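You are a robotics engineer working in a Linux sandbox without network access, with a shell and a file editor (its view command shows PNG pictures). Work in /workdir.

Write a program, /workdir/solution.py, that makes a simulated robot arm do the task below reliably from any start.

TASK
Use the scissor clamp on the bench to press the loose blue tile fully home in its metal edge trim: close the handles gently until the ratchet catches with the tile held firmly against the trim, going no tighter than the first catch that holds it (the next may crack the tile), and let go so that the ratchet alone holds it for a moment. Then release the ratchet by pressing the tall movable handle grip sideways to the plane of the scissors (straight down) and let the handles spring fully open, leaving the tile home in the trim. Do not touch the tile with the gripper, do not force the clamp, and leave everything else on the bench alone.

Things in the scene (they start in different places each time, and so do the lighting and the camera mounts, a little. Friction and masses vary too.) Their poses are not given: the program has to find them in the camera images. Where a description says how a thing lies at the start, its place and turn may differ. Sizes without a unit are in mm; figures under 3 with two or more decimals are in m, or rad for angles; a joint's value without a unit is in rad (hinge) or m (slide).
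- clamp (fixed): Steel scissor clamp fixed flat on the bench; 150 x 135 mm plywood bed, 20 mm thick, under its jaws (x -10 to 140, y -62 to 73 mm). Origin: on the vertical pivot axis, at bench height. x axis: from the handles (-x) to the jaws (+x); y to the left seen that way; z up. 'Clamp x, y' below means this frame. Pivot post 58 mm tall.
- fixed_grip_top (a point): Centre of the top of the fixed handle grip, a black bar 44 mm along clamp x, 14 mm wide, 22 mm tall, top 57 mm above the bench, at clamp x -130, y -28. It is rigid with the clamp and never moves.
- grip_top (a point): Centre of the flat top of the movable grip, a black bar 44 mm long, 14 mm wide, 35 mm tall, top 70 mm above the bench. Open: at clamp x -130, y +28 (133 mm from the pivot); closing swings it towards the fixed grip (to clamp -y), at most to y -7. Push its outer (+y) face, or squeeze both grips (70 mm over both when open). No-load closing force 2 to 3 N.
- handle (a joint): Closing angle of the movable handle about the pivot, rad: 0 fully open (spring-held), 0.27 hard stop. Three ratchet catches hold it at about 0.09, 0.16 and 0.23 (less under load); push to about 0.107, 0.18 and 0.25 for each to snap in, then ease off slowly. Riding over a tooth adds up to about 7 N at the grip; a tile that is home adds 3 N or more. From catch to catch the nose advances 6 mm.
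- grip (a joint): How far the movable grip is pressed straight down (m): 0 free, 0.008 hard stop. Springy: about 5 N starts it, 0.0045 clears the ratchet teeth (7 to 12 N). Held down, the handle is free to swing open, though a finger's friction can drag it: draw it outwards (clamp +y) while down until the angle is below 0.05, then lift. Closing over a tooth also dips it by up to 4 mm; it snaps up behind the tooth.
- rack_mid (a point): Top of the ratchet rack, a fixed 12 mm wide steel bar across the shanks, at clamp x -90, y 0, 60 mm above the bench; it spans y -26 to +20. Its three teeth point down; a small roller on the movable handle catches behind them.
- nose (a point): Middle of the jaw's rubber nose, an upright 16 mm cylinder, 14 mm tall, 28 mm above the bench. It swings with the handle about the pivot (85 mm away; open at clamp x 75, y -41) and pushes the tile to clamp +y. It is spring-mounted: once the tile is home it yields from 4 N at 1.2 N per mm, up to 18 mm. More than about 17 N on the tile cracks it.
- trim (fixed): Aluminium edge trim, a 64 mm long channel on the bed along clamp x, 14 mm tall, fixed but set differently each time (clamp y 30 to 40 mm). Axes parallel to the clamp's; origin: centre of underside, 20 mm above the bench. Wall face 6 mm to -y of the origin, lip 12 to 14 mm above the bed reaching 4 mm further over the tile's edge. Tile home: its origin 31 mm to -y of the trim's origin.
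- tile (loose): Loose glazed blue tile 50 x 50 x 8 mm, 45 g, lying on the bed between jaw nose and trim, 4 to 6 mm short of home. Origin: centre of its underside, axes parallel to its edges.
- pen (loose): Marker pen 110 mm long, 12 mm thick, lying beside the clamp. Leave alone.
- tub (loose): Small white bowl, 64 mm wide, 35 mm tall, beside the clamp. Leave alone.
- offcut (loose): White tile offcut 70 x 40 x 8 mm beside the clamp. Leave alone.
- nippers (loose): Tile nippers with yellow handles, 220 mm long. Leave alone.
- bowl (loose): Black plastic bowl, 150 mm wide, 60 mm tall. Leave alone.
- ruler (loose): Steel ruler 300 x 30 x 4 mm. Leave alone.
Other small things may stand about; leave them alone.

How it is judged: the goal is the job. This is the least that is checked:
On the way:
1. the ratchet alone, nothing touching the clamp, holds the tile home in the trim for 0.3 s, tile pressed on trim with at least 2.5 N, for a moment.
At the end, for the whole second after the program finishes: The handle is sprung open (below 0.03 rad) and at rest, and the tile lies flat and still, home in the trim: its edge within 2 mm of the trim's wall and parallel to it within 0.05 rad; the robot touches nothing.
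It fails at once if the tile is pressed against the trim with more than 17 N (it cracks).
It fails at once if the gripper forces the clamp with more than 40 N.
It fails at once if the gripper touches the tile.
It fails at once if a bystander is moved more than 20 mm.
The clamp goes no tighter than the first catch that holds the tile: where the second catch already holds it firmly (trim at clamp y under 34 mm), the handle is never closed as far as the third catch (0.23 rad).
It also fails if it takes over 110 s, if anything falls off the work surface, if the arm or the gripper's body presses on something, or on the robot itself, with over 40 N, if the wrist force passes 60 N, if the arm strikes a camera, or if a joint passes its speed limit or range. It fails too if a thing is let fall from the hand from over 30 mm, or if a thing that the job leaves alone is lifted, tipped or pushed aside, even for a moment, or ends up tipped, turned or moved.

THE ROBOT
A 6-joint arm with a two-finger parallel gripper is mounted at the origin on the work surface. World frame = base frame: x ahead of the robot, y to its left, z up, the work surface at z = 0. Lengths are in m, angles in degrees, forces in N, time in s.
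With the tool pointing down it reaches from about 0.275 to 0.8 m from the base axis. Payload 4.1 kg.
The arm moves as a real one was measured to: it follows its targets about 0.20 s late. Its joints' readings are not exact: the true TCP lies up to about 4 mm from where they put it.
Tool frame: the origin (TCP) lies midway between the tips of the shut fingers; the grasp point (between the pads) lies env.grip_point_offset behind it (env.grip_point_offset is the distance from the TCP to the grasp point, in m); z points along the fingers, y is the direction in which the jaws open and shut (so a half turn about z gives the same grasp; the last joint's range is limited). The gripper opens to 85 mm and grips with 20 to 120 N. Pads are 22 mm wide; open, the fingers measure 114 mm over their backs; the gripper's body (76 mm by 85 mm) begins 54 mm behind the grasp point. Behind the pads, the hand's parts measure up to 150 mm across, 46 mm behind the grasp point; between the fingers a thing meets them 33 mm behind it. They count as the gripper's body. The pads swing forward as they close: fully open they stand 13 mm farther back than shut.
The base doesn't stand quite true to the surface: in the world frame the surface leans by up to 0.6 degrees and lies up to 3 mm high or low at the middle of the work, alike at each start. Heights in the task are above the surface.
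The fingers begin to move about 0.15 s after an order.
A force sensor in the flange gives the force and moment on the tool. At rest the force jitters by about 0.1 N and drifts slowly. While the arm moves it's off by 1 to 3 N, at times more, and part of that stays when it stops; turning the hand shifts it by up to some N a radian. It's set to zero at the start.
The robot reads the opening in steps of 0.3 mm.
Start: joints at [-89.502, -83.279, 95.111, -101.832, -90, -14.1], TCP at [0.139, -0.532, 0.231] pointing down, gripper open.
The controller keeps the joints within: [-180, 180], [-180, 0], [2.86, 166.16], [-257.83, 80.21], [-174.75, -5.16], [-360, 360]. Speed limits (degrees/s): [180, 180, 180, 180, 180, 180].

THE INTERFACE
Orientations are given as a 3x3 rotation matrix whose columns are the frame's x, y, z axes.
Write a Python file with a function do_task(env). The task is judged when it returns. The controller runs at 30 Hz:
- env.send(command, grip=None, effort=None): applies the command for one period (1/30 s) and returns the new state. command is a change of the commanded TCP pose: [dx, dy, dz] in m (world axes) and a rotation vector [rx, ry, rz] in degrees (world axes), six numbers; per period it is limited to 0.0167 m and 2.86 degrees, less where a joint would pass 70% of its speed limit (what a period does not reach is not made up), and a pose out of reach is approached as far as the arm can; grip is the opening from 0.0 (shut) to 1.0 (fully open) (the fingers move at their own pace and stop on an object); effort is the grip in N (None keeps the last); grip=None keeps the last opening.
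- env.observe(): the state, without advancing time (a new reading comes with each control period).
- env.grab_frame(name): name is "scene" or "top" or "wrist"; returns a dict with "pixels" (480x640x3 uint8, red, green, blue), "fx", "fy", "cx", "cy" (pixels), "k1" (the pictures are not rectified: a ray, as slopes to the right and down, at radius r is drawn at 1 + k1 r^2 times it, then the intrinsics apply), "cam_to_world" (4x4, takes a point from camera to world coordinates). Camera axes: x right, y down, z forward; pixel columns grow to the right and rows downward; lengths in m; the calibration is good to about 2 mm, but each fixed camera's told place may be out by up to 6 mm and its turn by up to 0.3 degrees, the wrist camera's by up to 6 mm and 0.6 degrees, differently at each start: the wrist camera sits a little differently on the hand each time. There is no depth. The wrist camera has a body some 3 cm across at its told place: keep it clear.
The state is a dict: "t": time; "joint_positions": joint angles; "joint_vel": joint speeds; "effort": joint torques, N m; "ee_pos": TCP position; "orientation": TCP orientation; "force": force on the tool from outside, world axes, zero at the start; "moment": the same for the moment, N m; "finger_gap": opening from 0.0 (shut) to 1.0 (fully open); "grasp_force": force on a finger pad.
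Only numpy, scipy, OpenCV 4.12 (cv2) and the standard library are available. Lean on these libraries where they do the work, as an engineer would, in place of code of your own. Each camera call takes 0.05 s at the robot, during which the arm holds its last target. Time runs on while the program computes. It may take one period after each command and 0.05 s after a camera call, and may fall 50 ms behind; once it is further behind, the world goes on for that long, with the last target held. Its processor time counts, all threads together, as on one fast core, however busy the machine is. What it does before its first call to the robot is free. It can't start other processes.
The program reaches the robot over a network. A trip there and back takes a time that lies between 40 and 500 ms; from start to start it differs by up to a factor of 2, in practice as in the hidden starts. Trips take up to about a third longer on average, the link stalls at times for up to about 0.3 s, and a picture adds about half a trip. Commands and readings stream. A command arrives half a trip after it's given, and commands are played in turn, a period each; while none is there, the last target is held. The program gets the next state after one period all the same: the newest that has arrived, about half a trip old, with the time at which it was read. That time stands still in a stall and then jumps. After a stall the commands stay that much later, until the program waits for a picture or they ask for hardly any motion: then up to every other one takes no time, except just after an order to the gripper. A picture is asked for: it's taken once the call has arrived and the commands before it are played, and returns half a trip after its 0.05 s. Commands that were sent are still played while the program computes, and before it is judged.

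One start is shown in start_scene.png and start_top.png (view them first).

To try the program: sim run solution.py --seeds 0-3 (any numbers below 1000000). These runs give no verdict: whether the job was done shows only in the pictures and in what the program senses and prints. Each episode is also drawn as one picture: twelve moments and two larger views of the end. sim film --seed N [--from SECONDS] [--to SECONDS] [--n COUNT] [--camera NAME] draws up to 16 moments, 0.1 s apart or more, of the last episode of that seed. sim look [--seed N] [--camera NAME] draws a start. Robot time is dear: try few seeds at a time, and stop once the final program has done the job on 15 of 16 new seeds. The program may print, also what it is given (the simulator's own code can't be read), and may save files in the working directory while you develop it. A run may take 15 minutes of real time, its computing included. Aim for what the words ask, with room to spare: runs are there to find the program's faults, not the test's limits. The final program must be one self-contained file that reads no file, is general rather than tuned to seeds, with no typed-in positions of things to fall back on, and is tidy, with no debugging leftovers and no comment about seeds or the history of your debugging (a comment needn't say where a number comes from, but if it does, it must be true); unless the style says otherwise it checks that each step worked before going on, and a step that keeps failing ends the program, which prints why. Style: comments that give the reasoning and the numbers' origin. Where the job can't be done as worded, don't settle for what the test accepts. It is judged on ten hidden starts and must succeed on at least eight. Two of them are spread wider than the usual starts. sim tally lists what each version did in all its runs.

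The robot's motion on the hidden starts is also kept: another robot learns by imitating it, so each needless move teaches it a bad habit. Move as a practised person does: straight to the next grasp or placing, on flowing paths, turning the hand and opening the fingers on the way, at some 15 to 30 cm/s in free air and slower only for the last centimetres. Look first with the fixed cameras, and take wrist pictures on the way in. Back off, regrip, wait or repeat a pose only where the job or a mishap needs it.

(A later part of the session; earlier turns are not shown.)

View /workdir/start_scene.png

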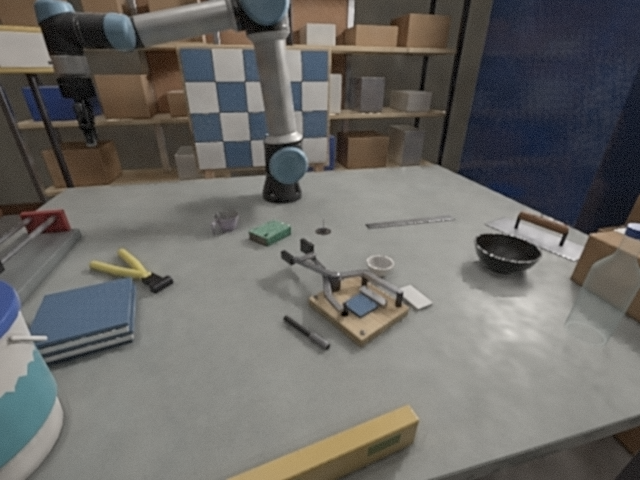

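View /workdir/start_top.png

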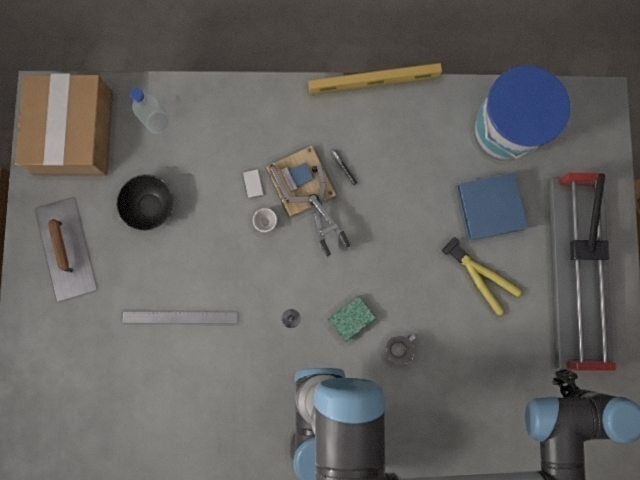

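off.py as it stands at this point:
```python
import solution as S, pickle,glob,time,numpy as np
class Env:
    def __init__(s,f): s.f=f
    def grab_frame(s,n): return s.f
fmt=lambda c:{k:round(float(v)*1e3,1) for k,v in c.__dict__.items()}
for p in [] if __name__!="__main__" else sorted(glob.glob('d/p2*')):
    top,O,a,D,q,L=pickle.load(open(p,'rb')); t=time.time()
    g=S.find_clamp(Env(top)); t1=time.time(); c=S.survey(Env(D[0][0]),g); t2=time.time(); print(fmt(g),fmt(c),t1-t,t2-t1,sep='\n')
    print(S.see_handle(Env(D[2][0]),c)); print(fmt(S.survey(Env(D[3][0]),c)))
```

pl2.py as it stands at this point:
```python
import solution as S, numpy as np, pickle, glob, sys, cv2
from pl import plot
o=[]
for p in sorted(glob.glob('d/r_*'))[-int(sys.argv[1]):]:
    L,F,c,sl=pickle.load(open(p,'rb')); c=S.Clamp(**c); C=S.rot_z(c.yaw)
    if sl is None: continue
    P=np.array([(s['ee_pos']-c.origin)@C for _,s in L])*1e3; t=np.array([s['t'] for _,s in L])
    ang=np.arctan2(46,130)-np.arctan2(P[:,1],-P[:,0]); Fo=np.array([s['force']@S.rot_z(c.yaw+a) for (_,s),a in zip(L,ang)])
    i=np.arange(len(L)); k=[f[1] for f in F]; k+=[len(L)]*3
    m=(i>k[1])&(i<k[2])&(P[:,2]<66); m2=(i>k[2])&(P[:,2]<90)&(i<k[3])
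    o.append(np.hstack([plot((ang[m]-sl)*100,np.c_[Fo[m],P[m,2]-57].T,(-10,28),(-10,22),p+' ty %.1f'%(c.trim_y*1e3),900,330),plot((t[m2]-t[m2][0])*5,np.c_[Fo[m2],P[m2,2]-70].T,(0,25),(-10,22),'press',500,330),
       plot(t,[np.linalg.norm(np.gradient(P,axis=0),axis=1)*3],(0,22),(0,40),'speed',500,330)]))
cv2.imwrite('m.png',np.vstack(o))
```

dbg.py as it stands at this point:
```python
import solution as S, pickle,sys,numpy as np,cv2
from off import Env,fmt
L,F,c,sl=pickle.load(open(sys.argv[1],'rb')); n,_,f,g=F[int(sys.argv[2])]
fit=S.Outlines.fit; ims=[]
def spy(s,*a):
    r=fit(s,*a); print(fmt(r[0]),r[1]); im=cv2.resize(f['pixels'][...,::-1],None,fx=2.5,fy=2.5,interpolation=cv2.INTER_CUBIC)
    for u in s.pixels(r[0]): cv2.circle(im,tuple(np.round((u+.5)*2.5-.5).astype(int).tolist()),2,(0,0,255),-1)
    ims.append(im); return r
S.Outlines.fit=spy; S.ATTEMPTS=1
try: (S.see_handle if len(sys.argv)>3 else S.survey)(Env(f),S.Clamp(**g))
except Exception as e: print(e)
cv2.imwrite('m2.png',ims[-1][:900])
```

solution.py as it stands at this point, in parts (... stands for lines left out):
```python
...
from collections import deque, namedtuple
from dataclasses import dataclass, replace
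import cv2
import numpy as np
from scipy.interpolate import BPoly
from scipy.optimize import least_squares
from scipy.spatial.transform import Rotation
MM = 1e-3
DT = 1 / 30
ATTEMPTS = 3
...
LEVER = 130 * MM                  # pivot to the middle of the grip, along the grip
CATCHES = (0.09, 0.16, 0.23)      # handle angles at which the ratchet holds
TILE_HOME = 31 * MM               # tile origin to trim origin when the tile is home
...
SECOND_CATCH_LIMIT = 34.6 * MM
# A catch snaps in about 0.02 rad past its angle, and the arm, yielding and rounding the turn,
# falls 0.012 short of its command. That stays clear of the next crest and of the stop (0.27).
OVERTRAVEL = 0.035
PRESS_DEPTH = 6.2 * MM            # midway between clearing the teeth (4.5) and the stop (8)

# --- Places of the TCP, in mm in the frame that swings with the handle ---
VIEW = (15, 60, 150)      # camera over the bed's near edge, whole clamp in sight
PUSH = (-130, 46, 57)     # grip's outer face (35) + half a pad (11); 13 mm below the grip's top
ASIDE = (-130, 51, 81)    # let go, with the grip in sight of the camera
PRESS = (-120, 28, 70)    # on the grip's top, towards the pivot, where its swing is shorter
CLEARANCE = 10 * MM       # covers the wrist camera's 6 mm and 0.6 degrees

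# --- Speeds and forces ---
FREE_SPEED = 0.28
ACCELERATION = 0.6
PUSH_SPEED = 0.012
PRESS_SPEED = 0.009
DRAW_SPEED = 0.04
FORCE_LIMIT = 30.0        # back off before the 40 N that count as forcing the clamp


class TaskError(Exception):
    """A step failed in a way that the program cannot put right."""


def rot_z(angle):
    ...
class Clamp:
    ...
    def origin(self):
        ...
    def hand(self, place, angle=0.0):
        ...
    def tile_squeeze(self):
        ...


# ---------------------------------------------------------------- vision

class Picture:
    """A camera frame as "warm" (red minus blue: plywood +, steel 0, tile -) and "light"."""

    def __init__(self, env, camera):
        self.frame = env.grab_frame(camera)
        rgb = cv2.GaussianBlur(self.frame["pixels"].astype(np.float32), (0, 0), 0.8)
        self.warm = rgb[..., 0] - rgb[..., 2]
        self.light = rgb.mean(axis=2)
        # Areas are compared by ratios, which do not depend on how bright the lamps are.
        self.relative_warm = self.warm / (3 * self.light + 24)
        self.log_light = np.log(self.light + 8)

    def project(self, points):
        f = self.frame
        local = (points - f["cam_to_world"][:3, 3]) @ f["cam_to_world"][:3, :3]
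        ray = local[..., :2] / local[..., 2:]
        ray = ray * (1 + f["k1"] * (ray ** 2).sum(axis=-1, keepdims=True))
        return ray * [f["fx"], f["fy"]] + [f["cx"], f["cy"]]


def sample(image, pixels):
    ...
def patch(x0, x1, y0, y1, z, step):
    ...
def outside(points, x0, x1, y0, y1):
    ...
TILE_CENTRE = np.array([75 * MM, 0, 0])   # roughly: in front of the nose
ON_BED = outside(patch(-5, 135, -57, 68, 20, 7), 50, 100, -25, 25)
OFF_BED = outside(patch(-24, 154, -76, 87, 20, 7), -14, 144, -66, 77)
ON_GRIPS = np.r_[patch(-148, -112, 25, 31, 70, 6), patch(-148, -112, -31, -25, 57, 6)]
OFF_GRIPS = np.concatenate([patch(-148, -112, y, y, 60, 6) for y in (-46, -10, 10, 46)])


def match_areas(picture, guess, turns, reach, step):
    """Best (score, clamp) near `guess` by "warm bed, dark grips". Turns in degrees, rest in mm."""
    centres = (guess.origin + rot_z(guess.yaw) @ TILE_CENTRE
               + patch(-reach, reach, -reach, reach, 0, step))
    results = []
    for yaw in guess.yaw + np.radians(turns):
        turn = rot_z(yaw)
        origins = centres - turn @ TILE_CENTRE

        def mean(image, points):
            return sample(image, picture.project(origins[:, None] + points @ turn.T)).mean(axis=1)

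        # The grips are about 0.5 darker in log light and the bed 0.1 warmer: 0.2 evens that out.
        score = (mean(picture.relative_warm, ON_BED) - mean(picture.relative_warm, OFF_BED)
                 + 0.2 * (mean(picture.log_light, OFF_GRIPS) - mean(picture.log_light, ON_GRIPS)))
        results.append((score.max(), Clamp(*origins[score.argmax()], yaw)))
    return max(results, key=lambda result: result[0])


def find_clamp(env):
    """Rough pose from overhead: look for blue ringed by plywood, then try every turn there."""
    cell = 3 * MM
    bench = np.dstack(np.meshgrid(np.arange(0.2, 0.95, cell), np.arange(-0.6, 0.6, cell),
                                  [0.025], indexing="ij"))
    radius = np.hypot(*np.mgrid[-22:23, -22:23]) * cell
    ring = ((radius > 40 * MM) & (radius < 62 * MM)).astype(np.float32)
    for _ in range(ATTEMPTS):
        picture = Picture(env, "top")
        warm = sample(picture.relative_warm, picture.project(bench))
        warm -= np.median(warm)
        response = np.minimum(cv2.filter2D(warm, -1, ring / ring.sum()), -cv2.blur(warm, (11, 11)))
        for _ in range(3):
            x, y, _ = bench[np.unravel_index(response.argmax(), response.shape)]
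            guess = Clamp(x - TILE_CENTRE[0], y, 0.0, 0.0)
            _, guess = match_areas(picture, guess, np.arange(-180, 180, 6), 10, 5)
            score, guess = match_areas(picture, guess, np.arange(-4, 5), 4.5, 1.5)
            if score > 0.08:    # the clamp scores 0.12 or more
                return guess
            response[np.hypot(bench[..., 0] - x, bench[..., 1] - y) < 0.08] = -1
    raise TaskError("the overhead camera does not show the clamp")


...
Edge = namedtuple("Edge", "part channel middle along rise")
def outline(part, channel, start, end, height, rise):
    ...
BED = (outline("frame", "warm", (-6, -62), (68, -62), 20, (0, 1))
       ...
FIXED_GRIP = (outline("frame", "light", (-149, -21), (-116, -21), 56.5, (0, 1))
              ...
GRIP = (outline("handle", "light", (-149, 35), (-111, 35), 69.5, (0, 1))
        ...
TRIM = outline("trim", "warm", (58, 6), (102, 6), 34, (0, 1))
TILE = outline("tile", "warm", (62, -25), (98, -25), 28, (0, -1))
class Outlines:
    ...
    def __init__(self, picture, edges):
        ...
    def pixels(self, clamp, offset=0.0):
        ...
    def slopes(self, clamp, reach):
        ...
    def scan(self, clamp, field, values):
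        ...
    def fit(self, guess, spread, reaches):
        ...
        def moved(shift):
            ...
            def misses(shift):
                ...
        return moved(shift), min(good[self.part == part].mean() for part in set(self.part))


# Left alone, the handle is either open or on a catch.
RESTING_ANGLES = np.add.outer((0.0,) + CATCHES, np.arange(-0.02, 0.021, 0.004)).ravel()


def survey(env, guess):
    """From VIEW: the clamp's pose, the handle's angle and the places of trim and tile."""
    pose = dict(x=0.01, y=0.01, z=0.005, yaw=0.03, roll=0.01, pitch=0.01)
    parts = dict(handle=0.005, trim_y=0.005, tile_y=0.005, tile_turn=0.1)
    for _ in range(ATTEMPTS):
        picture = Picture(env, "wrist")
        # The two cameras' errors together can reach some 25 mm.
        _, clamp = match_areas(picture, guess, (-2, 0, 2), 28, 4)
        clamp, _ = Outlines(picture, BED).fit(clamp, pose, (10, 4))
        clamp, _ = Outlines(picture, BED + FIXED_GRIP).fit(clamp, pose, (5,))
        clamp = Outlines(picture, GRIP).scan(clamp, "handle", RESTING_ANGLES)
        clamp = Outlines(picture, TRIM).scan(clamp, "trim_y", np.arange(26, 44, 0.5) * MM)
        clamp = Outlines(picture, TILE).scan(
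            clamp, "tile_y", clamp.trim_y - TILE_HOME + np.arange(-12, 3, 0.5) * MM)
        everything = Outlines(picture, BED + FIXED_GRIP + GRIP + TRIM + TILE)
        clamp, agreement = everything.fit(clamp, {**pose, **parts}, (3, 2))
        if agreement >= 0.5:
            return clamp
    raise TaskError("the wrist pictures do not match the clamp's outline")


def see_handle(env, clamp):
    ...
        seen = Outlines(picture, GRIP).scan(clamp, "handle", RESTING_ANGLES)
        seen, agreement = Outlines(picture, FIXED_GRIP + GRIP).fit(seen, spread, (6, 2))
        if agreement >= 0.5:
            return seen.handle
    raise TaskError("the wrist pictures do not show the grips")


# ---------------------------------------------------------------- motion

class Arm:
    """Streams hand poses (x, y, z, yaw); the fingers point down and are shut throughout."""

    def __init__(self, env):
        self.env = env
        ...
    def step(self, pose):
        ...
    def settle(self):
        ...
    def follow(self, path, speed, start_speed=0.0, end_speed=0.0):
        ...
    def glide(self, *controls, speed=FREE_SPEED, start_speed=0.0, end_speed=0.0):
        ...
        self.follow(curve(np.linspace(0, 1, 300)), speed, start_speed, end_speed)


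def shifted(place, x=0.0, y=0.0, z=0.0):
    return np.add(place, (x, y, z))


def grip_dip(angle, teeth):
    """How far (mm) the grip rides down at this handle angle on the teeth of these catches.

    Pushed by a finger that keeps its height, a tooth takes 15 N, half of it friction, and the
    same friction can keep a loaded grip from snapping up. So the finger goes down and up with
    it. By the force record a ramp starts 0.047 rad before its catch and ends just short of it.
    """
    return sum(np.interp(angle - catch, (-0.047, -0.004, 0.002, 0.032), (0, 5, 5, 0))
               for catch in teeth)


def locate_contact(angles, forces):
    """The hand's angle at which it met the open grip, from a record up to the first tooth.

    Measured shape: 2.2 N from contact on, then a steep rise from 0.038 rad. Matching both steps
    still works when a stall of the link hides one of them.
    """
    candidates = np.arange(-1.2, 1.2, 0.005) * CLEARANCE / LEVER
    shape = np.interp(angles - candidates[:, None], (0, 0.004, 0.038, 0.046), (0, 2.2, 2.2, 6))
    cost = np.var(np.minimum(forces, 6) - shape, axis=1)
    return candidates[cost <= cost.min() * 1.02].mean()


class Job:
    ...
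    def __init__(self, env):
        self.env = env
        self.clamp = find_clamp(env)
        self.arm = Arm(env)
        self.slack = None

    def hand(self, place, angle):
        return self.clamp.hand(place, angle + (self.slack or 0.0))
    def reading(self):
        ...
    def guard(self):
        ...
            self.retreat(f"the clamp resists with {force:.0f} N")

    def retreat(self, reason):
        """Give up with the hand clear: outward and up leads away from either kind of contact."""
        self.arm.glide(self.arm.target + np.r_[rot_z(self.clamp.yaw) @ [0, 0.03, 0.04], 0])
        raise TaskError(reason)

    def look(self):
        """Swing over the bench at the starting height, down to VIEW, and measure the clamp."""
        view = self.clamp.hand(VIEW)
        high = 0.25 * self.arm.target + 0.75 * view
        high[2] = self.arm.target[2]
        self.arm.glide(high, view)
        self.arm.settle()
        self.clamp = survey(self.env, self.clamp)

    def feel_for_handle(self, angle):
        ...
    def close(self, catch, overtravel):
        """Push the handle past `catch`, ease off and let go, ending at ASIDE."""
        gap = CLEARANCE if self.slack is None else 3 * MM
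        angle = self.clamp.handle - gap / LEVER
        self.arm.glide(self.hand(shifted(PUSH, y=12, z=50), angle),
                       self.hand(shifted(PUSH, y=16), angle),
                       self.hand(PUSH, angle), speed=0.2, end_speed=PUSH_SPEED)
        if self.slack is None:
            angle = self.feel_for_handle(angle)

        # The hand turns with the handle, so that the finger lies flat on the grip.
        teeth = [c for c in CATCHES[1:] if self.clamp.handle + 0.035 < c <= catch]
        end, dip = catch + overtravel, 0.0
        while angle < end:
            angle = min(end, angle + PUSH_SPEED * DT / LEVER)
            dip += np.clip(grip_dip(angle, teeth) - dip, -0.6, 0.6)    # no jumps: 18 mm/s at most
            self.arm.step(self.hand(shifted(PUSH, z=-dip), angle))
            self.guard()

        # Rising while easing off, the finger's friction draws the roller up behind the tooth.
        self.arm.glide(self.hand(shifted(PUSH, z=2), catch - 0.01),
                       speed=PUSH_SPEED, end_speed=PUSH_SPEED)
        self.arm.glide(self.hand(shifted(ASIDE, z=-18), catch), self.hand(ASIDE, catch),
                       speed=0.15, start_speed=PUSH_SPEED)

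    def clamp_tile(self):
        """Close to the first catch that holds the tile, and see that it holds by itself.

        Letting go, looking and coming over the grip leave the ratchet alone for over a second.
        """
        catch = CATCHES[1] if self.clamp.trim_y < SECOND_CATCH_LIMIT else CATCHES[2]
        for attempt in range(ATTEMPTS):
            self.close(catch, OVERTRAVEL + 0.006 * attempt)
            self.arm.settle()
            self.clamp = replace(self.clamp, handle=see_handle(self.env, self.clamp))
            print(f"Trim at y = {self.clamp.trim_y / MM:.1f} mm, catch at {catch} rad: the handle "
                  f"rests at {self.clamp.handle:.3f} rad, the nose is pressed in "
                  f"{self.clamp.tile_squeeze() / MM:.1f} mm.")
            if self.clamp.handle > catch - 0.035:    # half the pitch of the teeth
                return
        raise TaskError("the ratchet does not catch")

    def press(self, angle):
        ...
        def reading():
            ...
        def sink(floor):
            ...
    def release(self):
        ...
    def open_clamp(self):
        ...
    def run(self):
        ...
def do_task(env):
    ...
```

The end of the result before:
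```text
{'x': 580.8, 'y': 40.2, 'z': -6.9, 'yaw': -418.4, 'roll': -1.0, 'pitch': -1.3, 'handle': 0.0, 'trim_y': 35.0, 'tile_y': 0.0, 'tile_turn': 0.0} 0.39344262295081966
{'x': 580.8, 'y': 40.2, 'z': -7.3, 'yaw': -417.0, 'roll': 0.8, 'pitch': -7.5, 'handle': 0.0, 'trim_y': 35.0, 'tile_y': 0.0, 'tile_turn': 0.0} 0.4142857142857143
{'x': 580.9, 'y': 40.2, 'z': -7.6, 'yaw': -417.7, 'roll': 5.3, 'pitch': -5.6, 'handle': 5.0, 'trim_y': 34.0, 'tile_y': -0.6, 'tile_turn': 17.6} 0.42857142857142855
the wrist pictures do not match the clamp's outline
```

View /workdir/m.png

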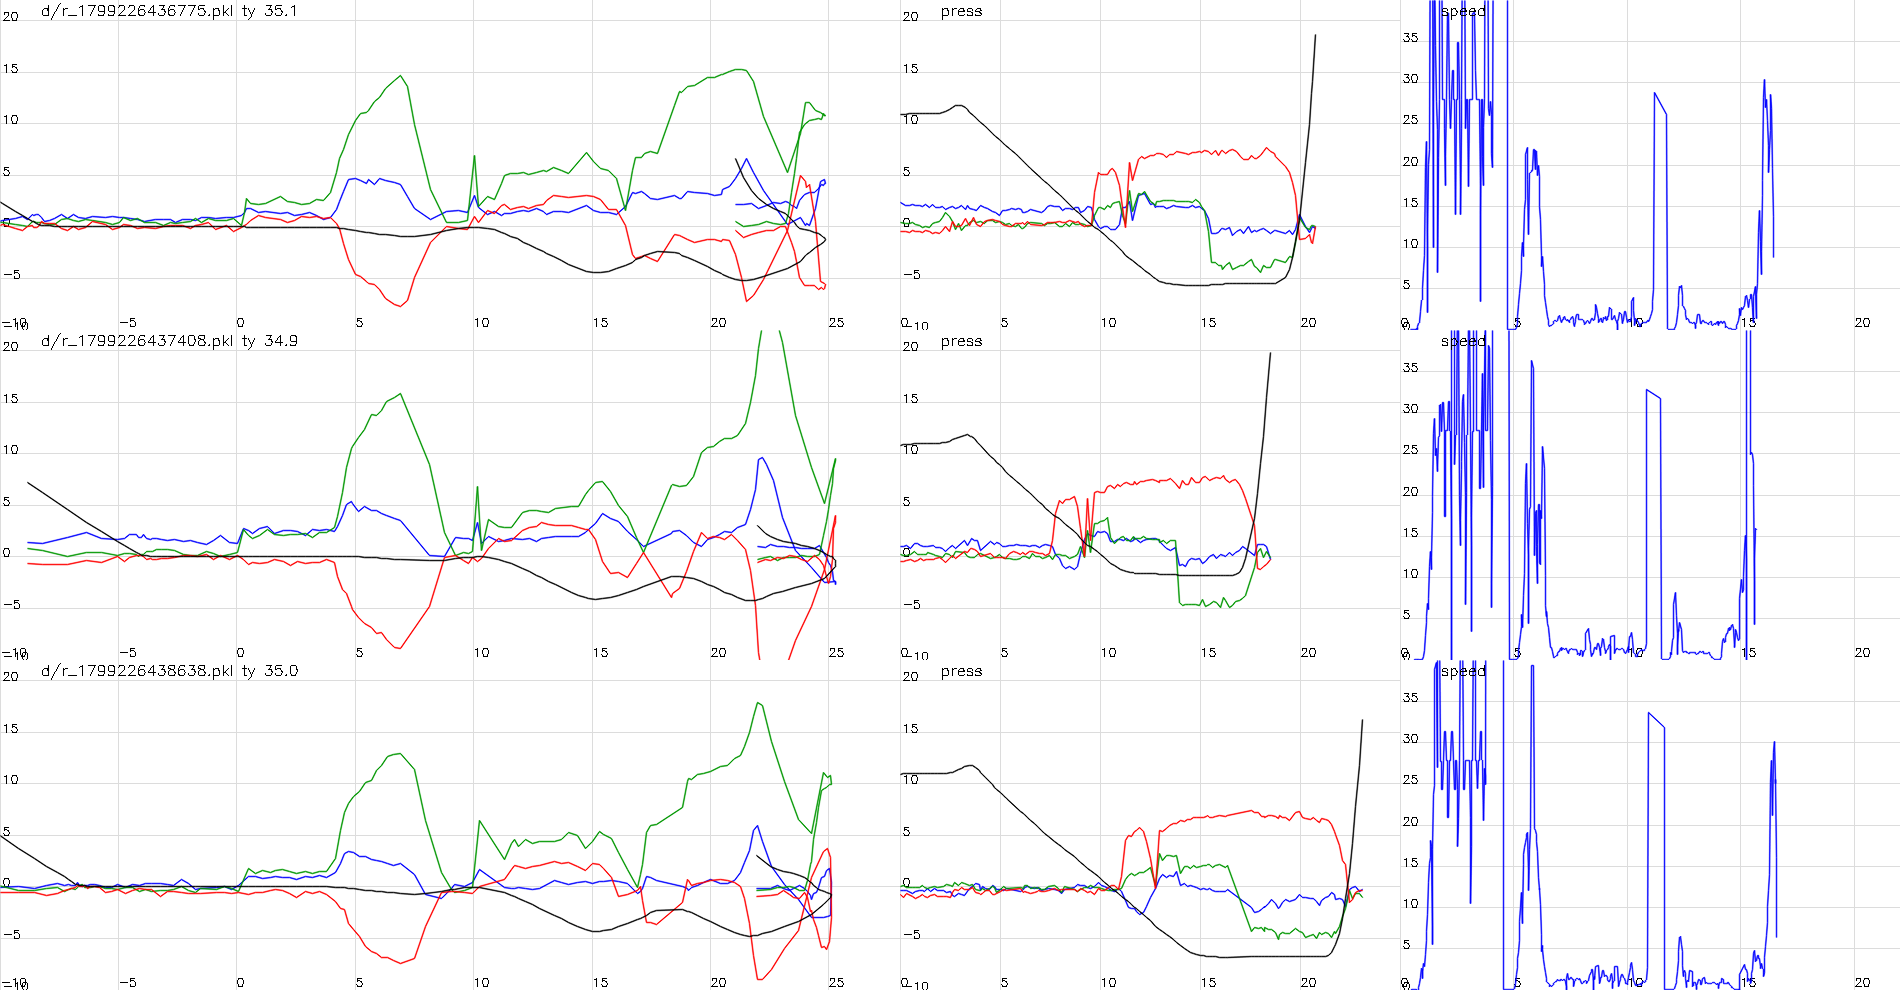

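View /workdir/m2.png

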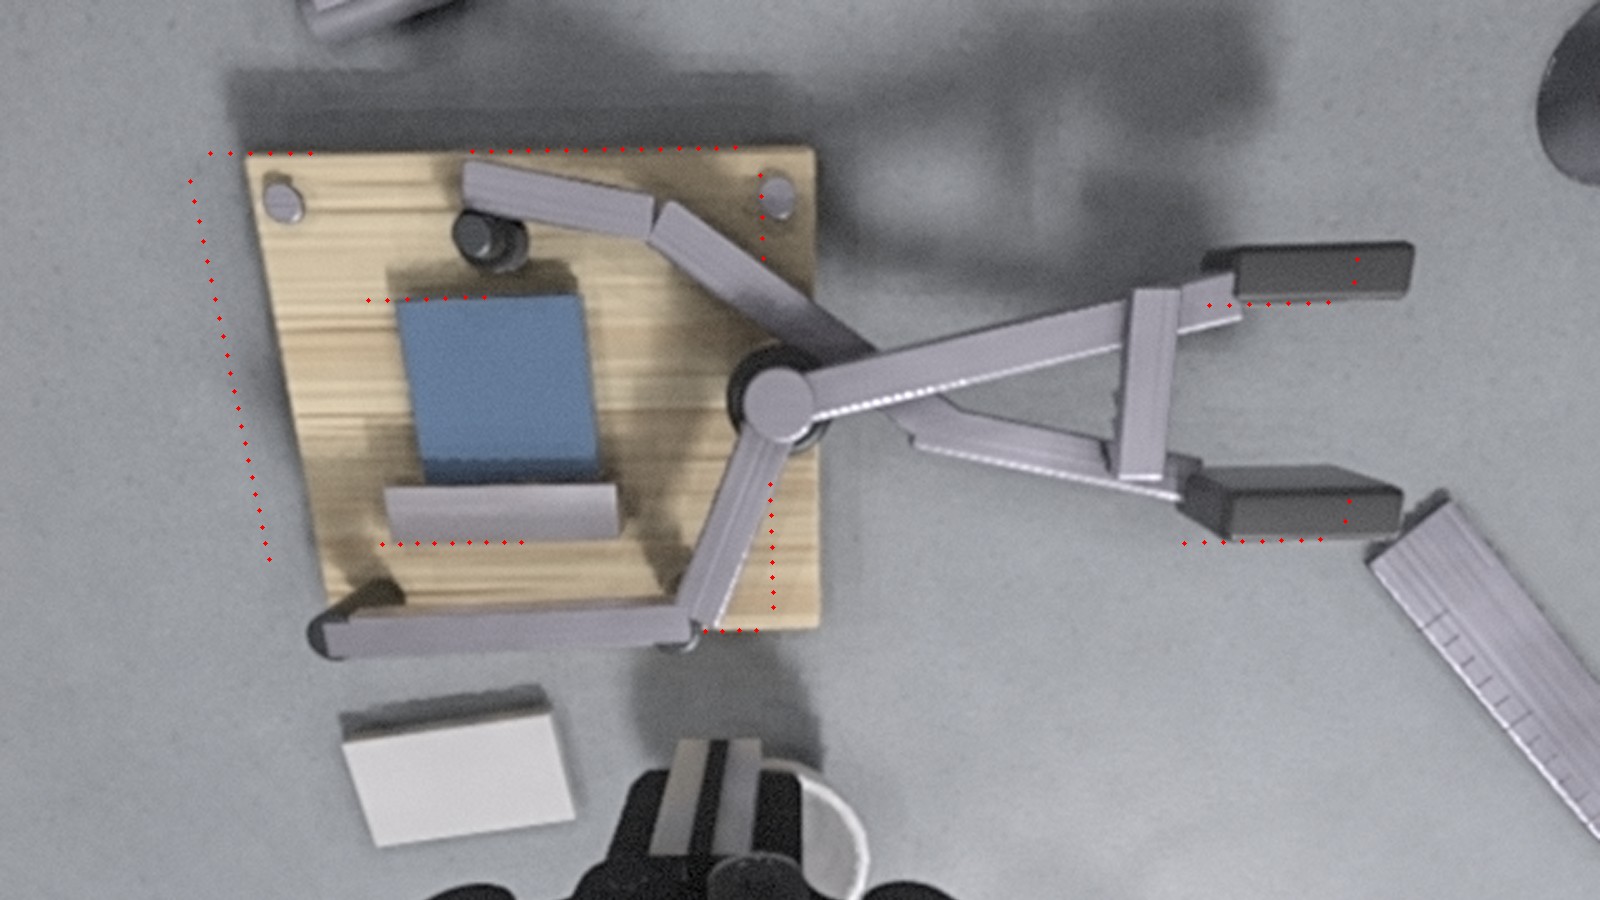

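```bash
cd /workdir; python3 - <<'E'
s=open('solution.py').read()
def rep(a,b):
    global s
    assert s.count(a)==1,a
    s=s.replace(a,b)
rep('''def match_areas(picture, guess, turns, reach, step):
    """Best (score, clamp) near `guess` by "warm bed, dark grips". Turns in degrees, rest in mm."""''',
'''def match_areas(picture, guess, turns, reach, step, grip_weight):
    """Best (score, clamp) near `guess` by "warm bed, dark grips"; degrees, mm and mm."""''')
rep('''        # The grips are about 0.5 darker in log light and the bed 0.1 warmer: 0.2 evens that out.
        score = (mean(picture.relative_warm, ON_BED) - mean(picture.relative_warm, OFF_BED)
                 + 0.2 * (mean(picture.log_light, OFF_GRIPS) - mean(picture.log_light, ON_GRIPS)))
''','''        warmer = mean(picture.relative_warm, ON_BED) - mean(picture.relative_warm, OFF_BED)
        darker = mean(picture.log_light, OFF_GRIPS) - mean(picture.log_light, ON_GRIPS)
        score = warmer + grip_weight * darker
''')
rep('''            _, guess = match_areas(picture, guess, np.arange(-180, 180, 6), 10, 5)
            score, guess = match_areas(picture, guess, np.arange(-4, 5), 4.5, 1.5)
''','''            # The bed is nearly square, so it takes the grips to tell which way the clamp points.
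            _, guess = match_areas(picture, guess, np.arange(-180, 180, 6), 10, 5, 0.2)
            score, guess = match_areas(picture, guess, np.arange(-4, 5), 4.5, 1.5, 0.2)
''')
rep('''some 25 mm.
        _, clamp = match_areas(picture, guess, (-2, 0, 2), 28, 4)''','''some 25 mm. Only the bed counts here: the
        # hand's shadow can be as dark as a grip.
        _, clamp = match_areas(picture, guess, (-2, 0, 2), 28, 4, 0.0)''')
open('solution.py','w').write(s)
E
cat > t4.py <<'E'
import solution as S, pickle,glob,numpy as np,cv2
from off import Env,fmt
o=[]
for p in sorted(glob.glob('d/r_*')):
    L,F,c,sl=pickle.load(open(p,'rb')); n,k,f,g=F[1]; pic=S.Picture(Env(f),0)
    gg=S.Clamp(**F[1][3]); c=S.survey(Env(f),gg); 
    tcp=gg.hand(S.VIEW); xs=np.arange(-25,25,.25); X,Z=np.meshgrid(xs,np.arange(23,36,1.))
    P=tcp[:3]+np.dstack([X,X*0-11,Z])*1e-3@S.rot_z(gg.yaw).T
    pr=S.sample(pic.log_light,pic.project(P)).mean(0); d=np.gradient(pr)
    sh=np.arange(-9,9,.1); I=lambda x:np.interp(sh+x,xs,d); sc=I(-6.6)-I(6.6)-I(-12)+I(12)
    print(p,'dx',round(sh[sc.argmax()],1),round(sc.max(),2),sl and round(sl*130,1),fmt(c))
E
python3 t4.py
```

```text
d/r_1799226309242.pkl dx 0.3 0.62 0.9 {'x': 627.5, 'y': 95.5, 'z': -2.6, 'yaw': 446.7, 'roll': -5.6, 'pitch': -7.9, 'handle': 2.0, 'trim_y': 35.1, 'tile_y': -1.1, 'tile_turn': 17.2}
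d/r_1799226310992.pkl dx -2.1 0.67 -1.2 {'x': 611.3, 'y': -17.0, 'z': -1.9, 'yaw': 79.0, 'roll': 6.4, 'pitch': -7.1, 'handle': 0.9, 'trim_y': 35.0, 'tile_y': -0.7, 'tile_turn': -8.1}
d/r_1799226314706.pkl dx -3.0 1.49 3.4 {'x': 565.8, 'y': 26.8, 'z': -4.9, 'yaw': -416.5, 'roll': 0.4, 'pitch': -3.3, 'handle': -1.4, 'trim_y': 37.4, 'tile_y': 1.3, 'tile_turn': 0.9}
d/r_1799226424512.pkl dx -0.3 0.36 None {'x': 567.8, 'y': 45.9, 'z': -9.3, 'yaw': -417.9, 'roll': 4.5, 'pitch': -9.8, 'handle': -0.3, 'trim_y': 34.5, 'tile_y': -0.8, 'tile_turn': 26.1}
d/r_1799226436775.pkl dx 0.3 0.62 0.9 {'x': 627.5, 'y': 95.5, 'z': -2.6, 'yaw': 446.7, 'roll': -5.6, 'pitch': -7.9, 'handle': 2.0, 'trim_y': 35.1, 'tile_y': -1.1, 'tile_turn': 17.2}
d/r_1799226437408.pkl dx -4.5 0.43 -5.2 {'x': 558.3, 'y': 54.1, 'z': -6.7, 'yaw': -221.9, 'roll': 6.0, 'pitch': -3.7, 'handle': -1.5, 'trim_y': 34.9, 'tile_y': -2.5, 'tile_turn': 9.0}
d/r_1799226438638.pkl dx -2.1 0.67 -1.3 {'x': 611.3, 'y': -17.0, 'z': -2.0, 'yaw': 79.1, 'roll': 5.9, 'pitch': -7.4, 'handle': 0.7, 'trim_y': 35.0, 'tile_y': -0.7, 'tile_turn': -9.0}
```

```bash
cd /workdir; python3 - <<'E'
s=open('solution.py').read()
def rep(a,b):
    global s
    assert s.count(a)==1,a
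    s=s.replace(a,b)
rep('''    def __init__(self, env, camera):
        self.frame = env.grab_frame(camera)
        rgb = cv2.GaussianBlur(self.frame["pixels"].astype(np.float32), (0, 0), 0.8)
''','''    def __init__(self, frame):
        self.frame = frame
        self.axes, self.position = frame["cam_to_world"][:3, :3], frame["cam_to_world"][:3, 3]
        rgb = cv2.GaussianBlur(frame["pixels"].astype(np.float32), (0, 0), 0.8)
''')
rep('''(points - f["cam_to_world"][:3, 3]) @ f["cam_to_world"][:3, :3]''','(points - self.position) @ self.axes')
rep('Picture(env, "top")','Picture(env.grab_frame("top"))')
a=s.index('def survey('); b=s.index('# ---------------------------------------------------------------- motion')
s=s[:a]+'''def survey(picture, guess):
    """From VIEW: the clamp's pose, handle, trim and tile, and how well they fit the picture."""
    pose = dict(x=0.01, y=0.01, z=0.005, yaw=0.03, roll=0.01, pitch=0.01)
    parts = dict(handle=0.005, trim_y=0.005, tile_y=0.005, tile_turn=0.1)
    # The two cameras' errors together can reach some 25 mm. Only the bed counts here: the
    # hand's shadow can be as dark as a grip.
    _, clamp = match_areas(picture, guess, (-2, 0, 2), 28, 4, 0.0)
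    clamp, _ = Outlines(picture, BED).fit(clamp, pose, (10, 4))
    clamp, _ = Outlines(picture, BED + FIXED_GRIP).fit(clamp, pose, (5,))
    clamp = Outlines(picture, GRIP).scan(clamp, "handle", RESTING_ANGLES)
    clamp = Outlines(picture, TRIM).scan(clamp, "trim_y", np.arange(26, 44, 0.5) * MM)
    clamp = Outlines(picture, TILE).scan(
        clamp, "tile_y", clamp.trim_y - TILE_HOME + np.arange(-12, 3, 0.5) * MM)
    everything = Outlines(picture, BED + FIXED_GRIP + GRIP + TRIM + TILE)
    return everything.fit(clamp, {**pose, **parts}, (3, 2))


def see_handle(picture, clamp):
    """From ASIDE: the handle's angle against the fixed grip, and how well it fits the picture."""
    clamp = Outlines(picture, GRIP).scan(clamp, "handle", RESTING_ANGLES)
    grips = Outlines(picture, FIXED_GRIP + GRIP)
    return grips.fit(clamp, dict(x=0.002, y=0.002, handle=0.02), (6, 2))


def mount_error(picture, hand):
    """How far right of its told place the wrist camera sits, going by the shut fingers.

    This direction runs along the grip, where touch tells nothing, yet 6 mm of it would spoil the
    push by 0.01 rad. In the pictures the light pads end 6.6 mm either side of the middle, and
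    their black holders 12 mm.
    """
    across = np.arange(-25, 25, 0.25)
    right, up = np.meshgrid(across, np.arange(23, 36))
    side = np.dstack([np.full_like(right, 11), -right, up]) * MM
    slope = np.gradient(
        sample(picture.log_light, picture.project(hand[:3] + side @ rot_z(hand[3]).T)).mean(axis=0))
    middles = np.arange(-9, 9, 0.1)
    score = sum(sign * np.interp(middles + edge, across, slope)
                for edge, sign in ((-12, -1), (-6.6, 1), (6.6, -1), (12, 1)))
    return -middles[score.argmax()] * MM


'''+s[b:]
a=s.index('def grip_dip('); b=s.index('def locate_contact')
s=s[:a]+'''def grip_dip(angle, teeth):
    """How far (mm) the finger goes down with the grip on the teeth of these catches.

    Pushed by a finger that keeps its height, a tooth takes 15 N, half of it friction, and the
    same friction could keep a loaded grip from snapping up. So the finger goes down with each
    ramp, a little faster than the grip, and partly up again behind the crest. By the force
    record a ramp starts 0.047 rad before its catch and ends near it.
    """
    return sum(np.interp(angle - catch, (-0.047, 0.004, 0.025), (0, 6, 2.5)) for catch in teeth)


'''+s[b:]
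rep('''        self.slack = None

''','''        self.slack = None
        self.camera_shift = None

''')
rep('''    def look(self):''','''    def measure(self, method):
        """Take a wrist picture and fit the clamp to it with `method`."""
        self.arm.settle()
        for _ in range(ATTEMPTS):
            picture = Picture(self.env.grab_frame("wrist"))
            if self.camera_shift is None:
                self.camera_shift = mount_error(picture, self.arm.target)
            picture.position = picture.position + self.camera_shift * picture.axes[:, 0]
            clamp, agreement = method(picture, self.clamp)
            if agreement >= 0.5:
                return clamp
        raise TaskError("the wrist pictures do not match the clamp's outline")

    def look(self):''')
rep('''        self.arm.settle()
        self.clamp = survey(self.env, self.clamp)''','''        self.clamp = self.measure(survey)''')
rep('''            self.arm.settle()
            self.clamp = replace(self.clamp, handle=see_handle(self.env, self.clamp))''','''            self.clamp = replace(self.clamp, handle=self.measure(see_handle).handle)''')
rep('''            self.arm.settle()
            seen = survey(self.env, self.clamp)''','''            seen = self.measure(survey)''')
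rep('FORCE_LIMIT = 30.0 ','FORCE_LIMIT = 35.0 ')
rep('self.hand(shifted(PUSH, z=2), catch - 0.01)','self.hand(PUSH, catch - 0.01)')
rep('PUSH = (-130, 46, 57)     # grip\'s outer face (35) + half a pad (11); 13 mm','PUSH = (-130, 46, 58)     # grip\'s outer face (35) + half a pad (11); 12 mm')
open('solution.py','w').write(s)
E
cat > off.py <<'E'
import solution as S, pickle,glob,numpy as np,sys
for p in sorted(glob.glob('d/r_*'))[-int(sys.argv[1]):]:
    L,F,c,sl=pickle.load(open(p,'rb')); out=[]; sh=None
    for n,k,f,g in F:
        if n=='top': continue
        g=S.Clamp(**g); pic=S.Picture(f)
        if sh is None: sh=S.mount_error(pic,g.hand(S.VIEW)); out.append('shift %.1f'%(sh*1e3))
        pic.position=pic.position+sh*pic.axes[:,0]
        r,a=(S.survey if pic.position[2]>.26 else S.see_handle)(pic,g); out.append('| h %.3f ty %.2f gap %.1f z %.1f ag %.2f'%(r.handle,r.trim_y*1e3,(r.trim_y-r.tile_y)*1e3-31,r.z*1e3,a))
    print(p[-10:],*out)
E
python3 off.py 9; (cat solution.py tail.py; echo "SECOND_CATCH_LIMIT=35.4*MM") > dev.py; sim run dev.py --seeds 1,4,6,7 | grep -v drawn; sed -i 's/P\[m,2\]-57/P[m,2]-58/' pl2.py; python3 pl2.py 4
```

View /workdir/m.png

```text
309242.pkl shift 0.3 | h 0.002 ty 35.12 gap 5.2 z -2.6 ag 1.00 | h 0.234 ty 35.12 gap 5.2 z -2.6 ag 1.00
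310992.pkl shift -2.1 | h 0.001 ty 34.99 gap 4.7 z -1.9 ag 1.00 | h 0.234 ty 35.00 gap 4.7 z -1.9 ag 1.00
314706.pkl shift -3.0 | h -0.001 ty 37.43 gap 5.1 z -4.9 ag 1.00 | h 0.239 ty 37.46 gap 5.2 z -4.9 ag 0.70 | h 0.001 ty 37.52 gap -0.1 z -5.0 ag 1.00
424512.pkl shift -0.3 | h -0.000 ty 34.48 gap 4.3 z -9.3 ag 0.80 | h 0.001 ty 34.47 gap 4.3 z -9.3 ag 0.80 | h 0.001 ty 34.47 gap 4.3 z -9.3 ag 0.80
436775.pkl shift 0.3 | h 0.002 ty 35.12 gap 5.2 z -2.6 ag 1.00 | h 0.235 ty 35.12 gap 5.2 z -2.6 ag 1.00 | h 0.000 ty 34.99 gap 0.2 z -2.5 ag 1.00
437408.pkl shift -4.5 | h -0.002 ty 34.87 gap 6.4 z -6.7 ag 1.00 | h 0.245 ty 34.88 gap 6.4 z -6.7 ag 0.67 | h -0.000 ty 34.79 gap 0.3 z -6.8 ag 1.00
438638.pkl shift -2.1 | h 0.001 ty 35.05 gap 4.7 z -1.9 ag 1.00 | h 0.234 ty 35.03 gap 4.7 z -2.0 ag 1.00 | h 0.001 ty 34.94 gap 0.2 z -2.0 ag 1.00
seed 1: ran (17.47 s, 0.17 s of it while the program computed)
  peaks (forces smoothed over 0.04 s; joint_speed as a share of its limit): {'wrist_N': 15.55, 'joint_speed': 0.23}
  printed:
    Trim at y = 35.1 mm, catch at 0.16 rad: the handle rests at 0.165 rad, the nose is pressed in 0.8 mm.
    Handle open (0.001 rad); the tile is 0.3 mm from the wall, turned by 0.007 rad.
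    d/r_1799226563780.pkl slack mm 0.92
seed 4: ran (17.05 s, 0.21 s of it while the program computed)
  peaks (forces smoothed over 0.04 s; joint_speed as a share of its limit): {'wrist_N': 18.21, 'joint_speed': 0.29}
  printed:
    Trim at y = 34.5 mm, catch at 0.16 rad: the handle rests at 0.162 rad, the nose is pressed in 1.2 mm.
    Handle open (0.001 rad); the tile is 0.1 mm from the wall, turned by 0.007 rad.
    d/r_1799226562604.pkl slack mm -2.55
seed 6: ran (19.5 s, 0.23 s of it while the program computed)
  peaks (forces smoothed over 0.04 s; joint_speed as a share of its limit): {'wrist_N': 18.29, 'joint_speed': 0.25}
  printed:
    Trim at y = 36.9 mm, catch at 0.23 rad: the handle rests at 0.233 rad, the nose is pressed in 4.5 mm.
    Handle open (-0.022 rad); the tile is -0.0 mm from the wall, turned by -0.000 rad.
    d/r_1799226565736.pkl slack mm -0.85
seed 7: ran (19.14 s, 0.29 s of it while the program computed)
  peaks (forces smoothed over 0.04 s; joint_speed as a share of its limit): {'wrist_N': 16.25, 'joint_speed': 0.27}
  printed:
    Trim at y = 39.3 mm, catch at 0.23 rad: the handle rests at 0.235 rad, the nose is pressed in 2.3 mm.
    Handle open (-0.000 rad); the tile is 0.4 mm from the wall, turned by -0.002 rad.
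    d/r_1799226567055.pkl slack mm -0.88
4 run
```

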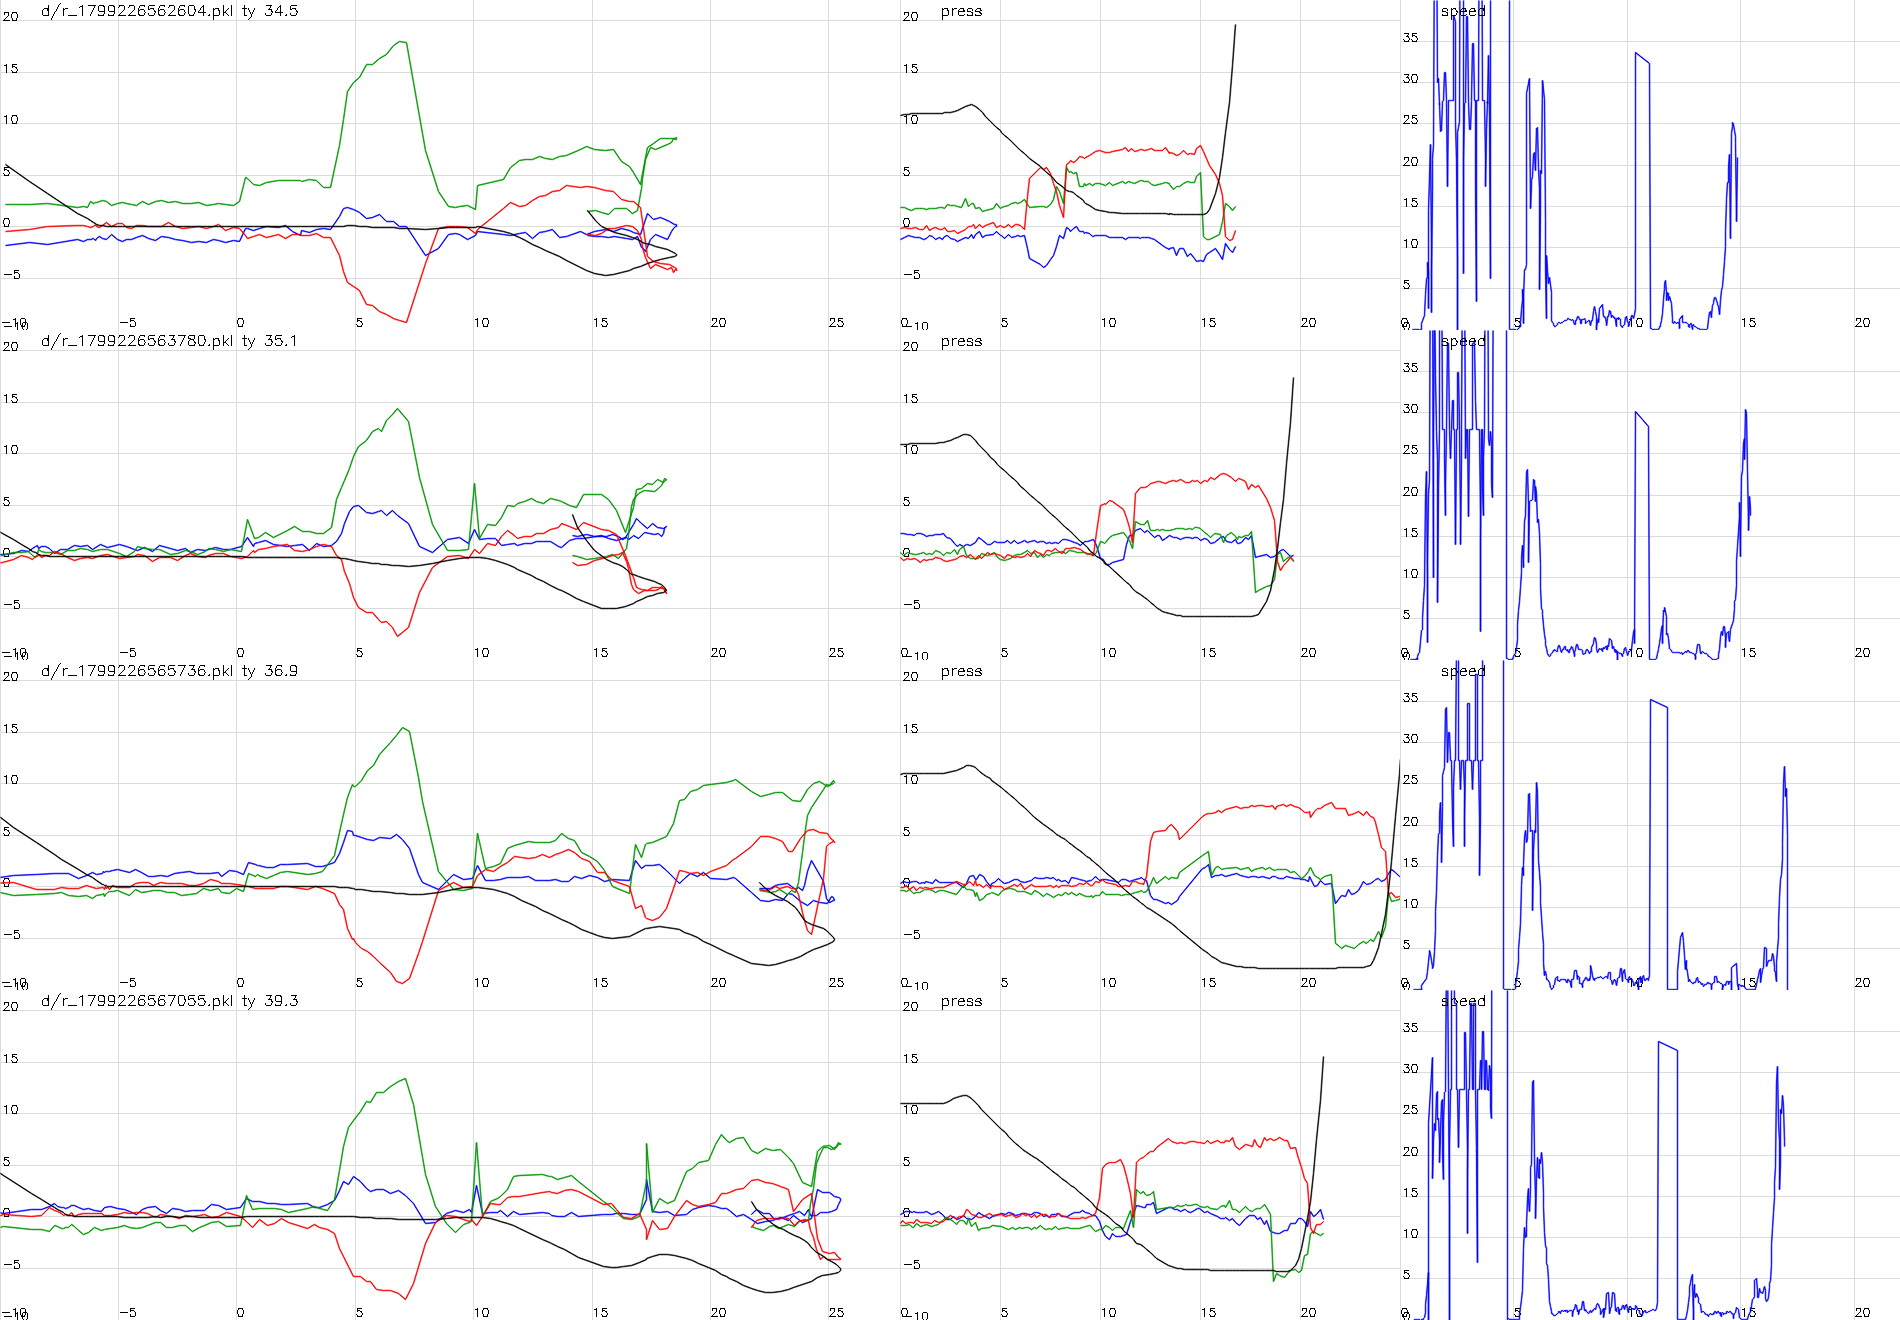

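```bash
cd /workdir; cat > dbg.py <<'E'
import solution as S, pickle,sys,numpy as np,cv2
fmt=lambda c:{k:round(float(v)*1e3,1) for k,v in c.__dict__.items()}
L,F,c,sl=pickle.load(open(sys.argv[1],'rb')); n,_,f,g=F[int(sys.argv[2])]
sh=S.mount_error(S.Picture(F[1][2]),S.Clamp(**F[1][3]).hand(S.VIEW))
fit=S.Outlines.fit; ims=[]
def spy(s,*a):
    r=fit(s,*a); print(fmt(r[0]),r[1]); im=cv2.resize(f['pixels'][...,::-1],None,fx=2.5,fy=2.5,interpolation=cv2.INTER_CUBIC)
    for u in s.pixels(r[0]): cv2.circle(im,tuple(np.round((u+.5)*2.5-.5).astype(int).tolist()),2,(0,0,255),-1)
    ims.append(im); return r
S.Outlines.fit=spy; pic=S.Picture(f); pic.position=pic.position+sh*pic.axes[:,0]
(S.survey if pic.position[2]>.26 else S.see_handle)(pic,S.Clamp(**g))
cv2.imwrite('m2.png',ims[-1][:900])
E
python3 dbg.py d/r_1799226565736.pkl 3; python3 off.py 4
```

View /workdir/m2.png

```text
{'x': 572.2, 'y': -102.5, 'z': -0.4, 'yaw': -126.1, 'roll': 5.3, 'pitch': -7.2, 'handle': 0.0, 'trim_y': 35.0, 'tile_y': 0.0, 'tile_turn': 0.0} 1.0
{'x': 572.3, 'y': -102.6, 'z': -0.7, 'yaw': -121.6, 'roll': 26.3, 'pitch': -8.3, 'handle': 0.0, 'trim_y': 35.0, 'tile_y': 0.0, 'tile_turn': 0.0} 0.9857142857142858
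{'x': 572.2, 'y': -102.6, 'z': -0.7, 'yaw': -121.4, 'roll': 29.1, 'pitch': -9.2, 'handle': -21.6, 'trim_y': 37.0, 'tile_y': 6.0, 'tile_turn': -0.2} 1.0
562604.pkl shift -0.3 | h -0.000 ty 34.48 gap 4.3 z -9.3 ag 0.80 | h 0.162 ty 34.48 gap 4.3 z -9.3 ag 1.00 | h 0.001 ty 34.48 gap 0.1 z -9.3 ag 0.90
563780.pkl shift 0.3 | h 0.002 ty 35.12 gap 5.2 z -2.6 ag 1.00 | h 0.165 ty 35.12 gap 5.2 z -2.6 ag 1.00 | h 0.001 ty 34.97 gap 0.3 z -2.6 ag 1.00
565736.pkl shift -4.3 | h 0.016 ty 36.89 gap 4.9 z -1.2 ag 1.00 | h 0.233 ty 36.89 gap 4.9 z -1.2 ag 1.00 | h -0.022 ty 37.00 gap -0.0 z -0.7 ag 1.00
567055.pkl shift 0.9 | h 0.000 ty 39.29 gap 4.6 z -3.2 ag 1.00 | h 0.235 ty 39.29 gap 4.6 z -3.2 ag 1.00 | h -0.000 ty 39.31 gap 0.4 z -3.2 ag 1.00
```

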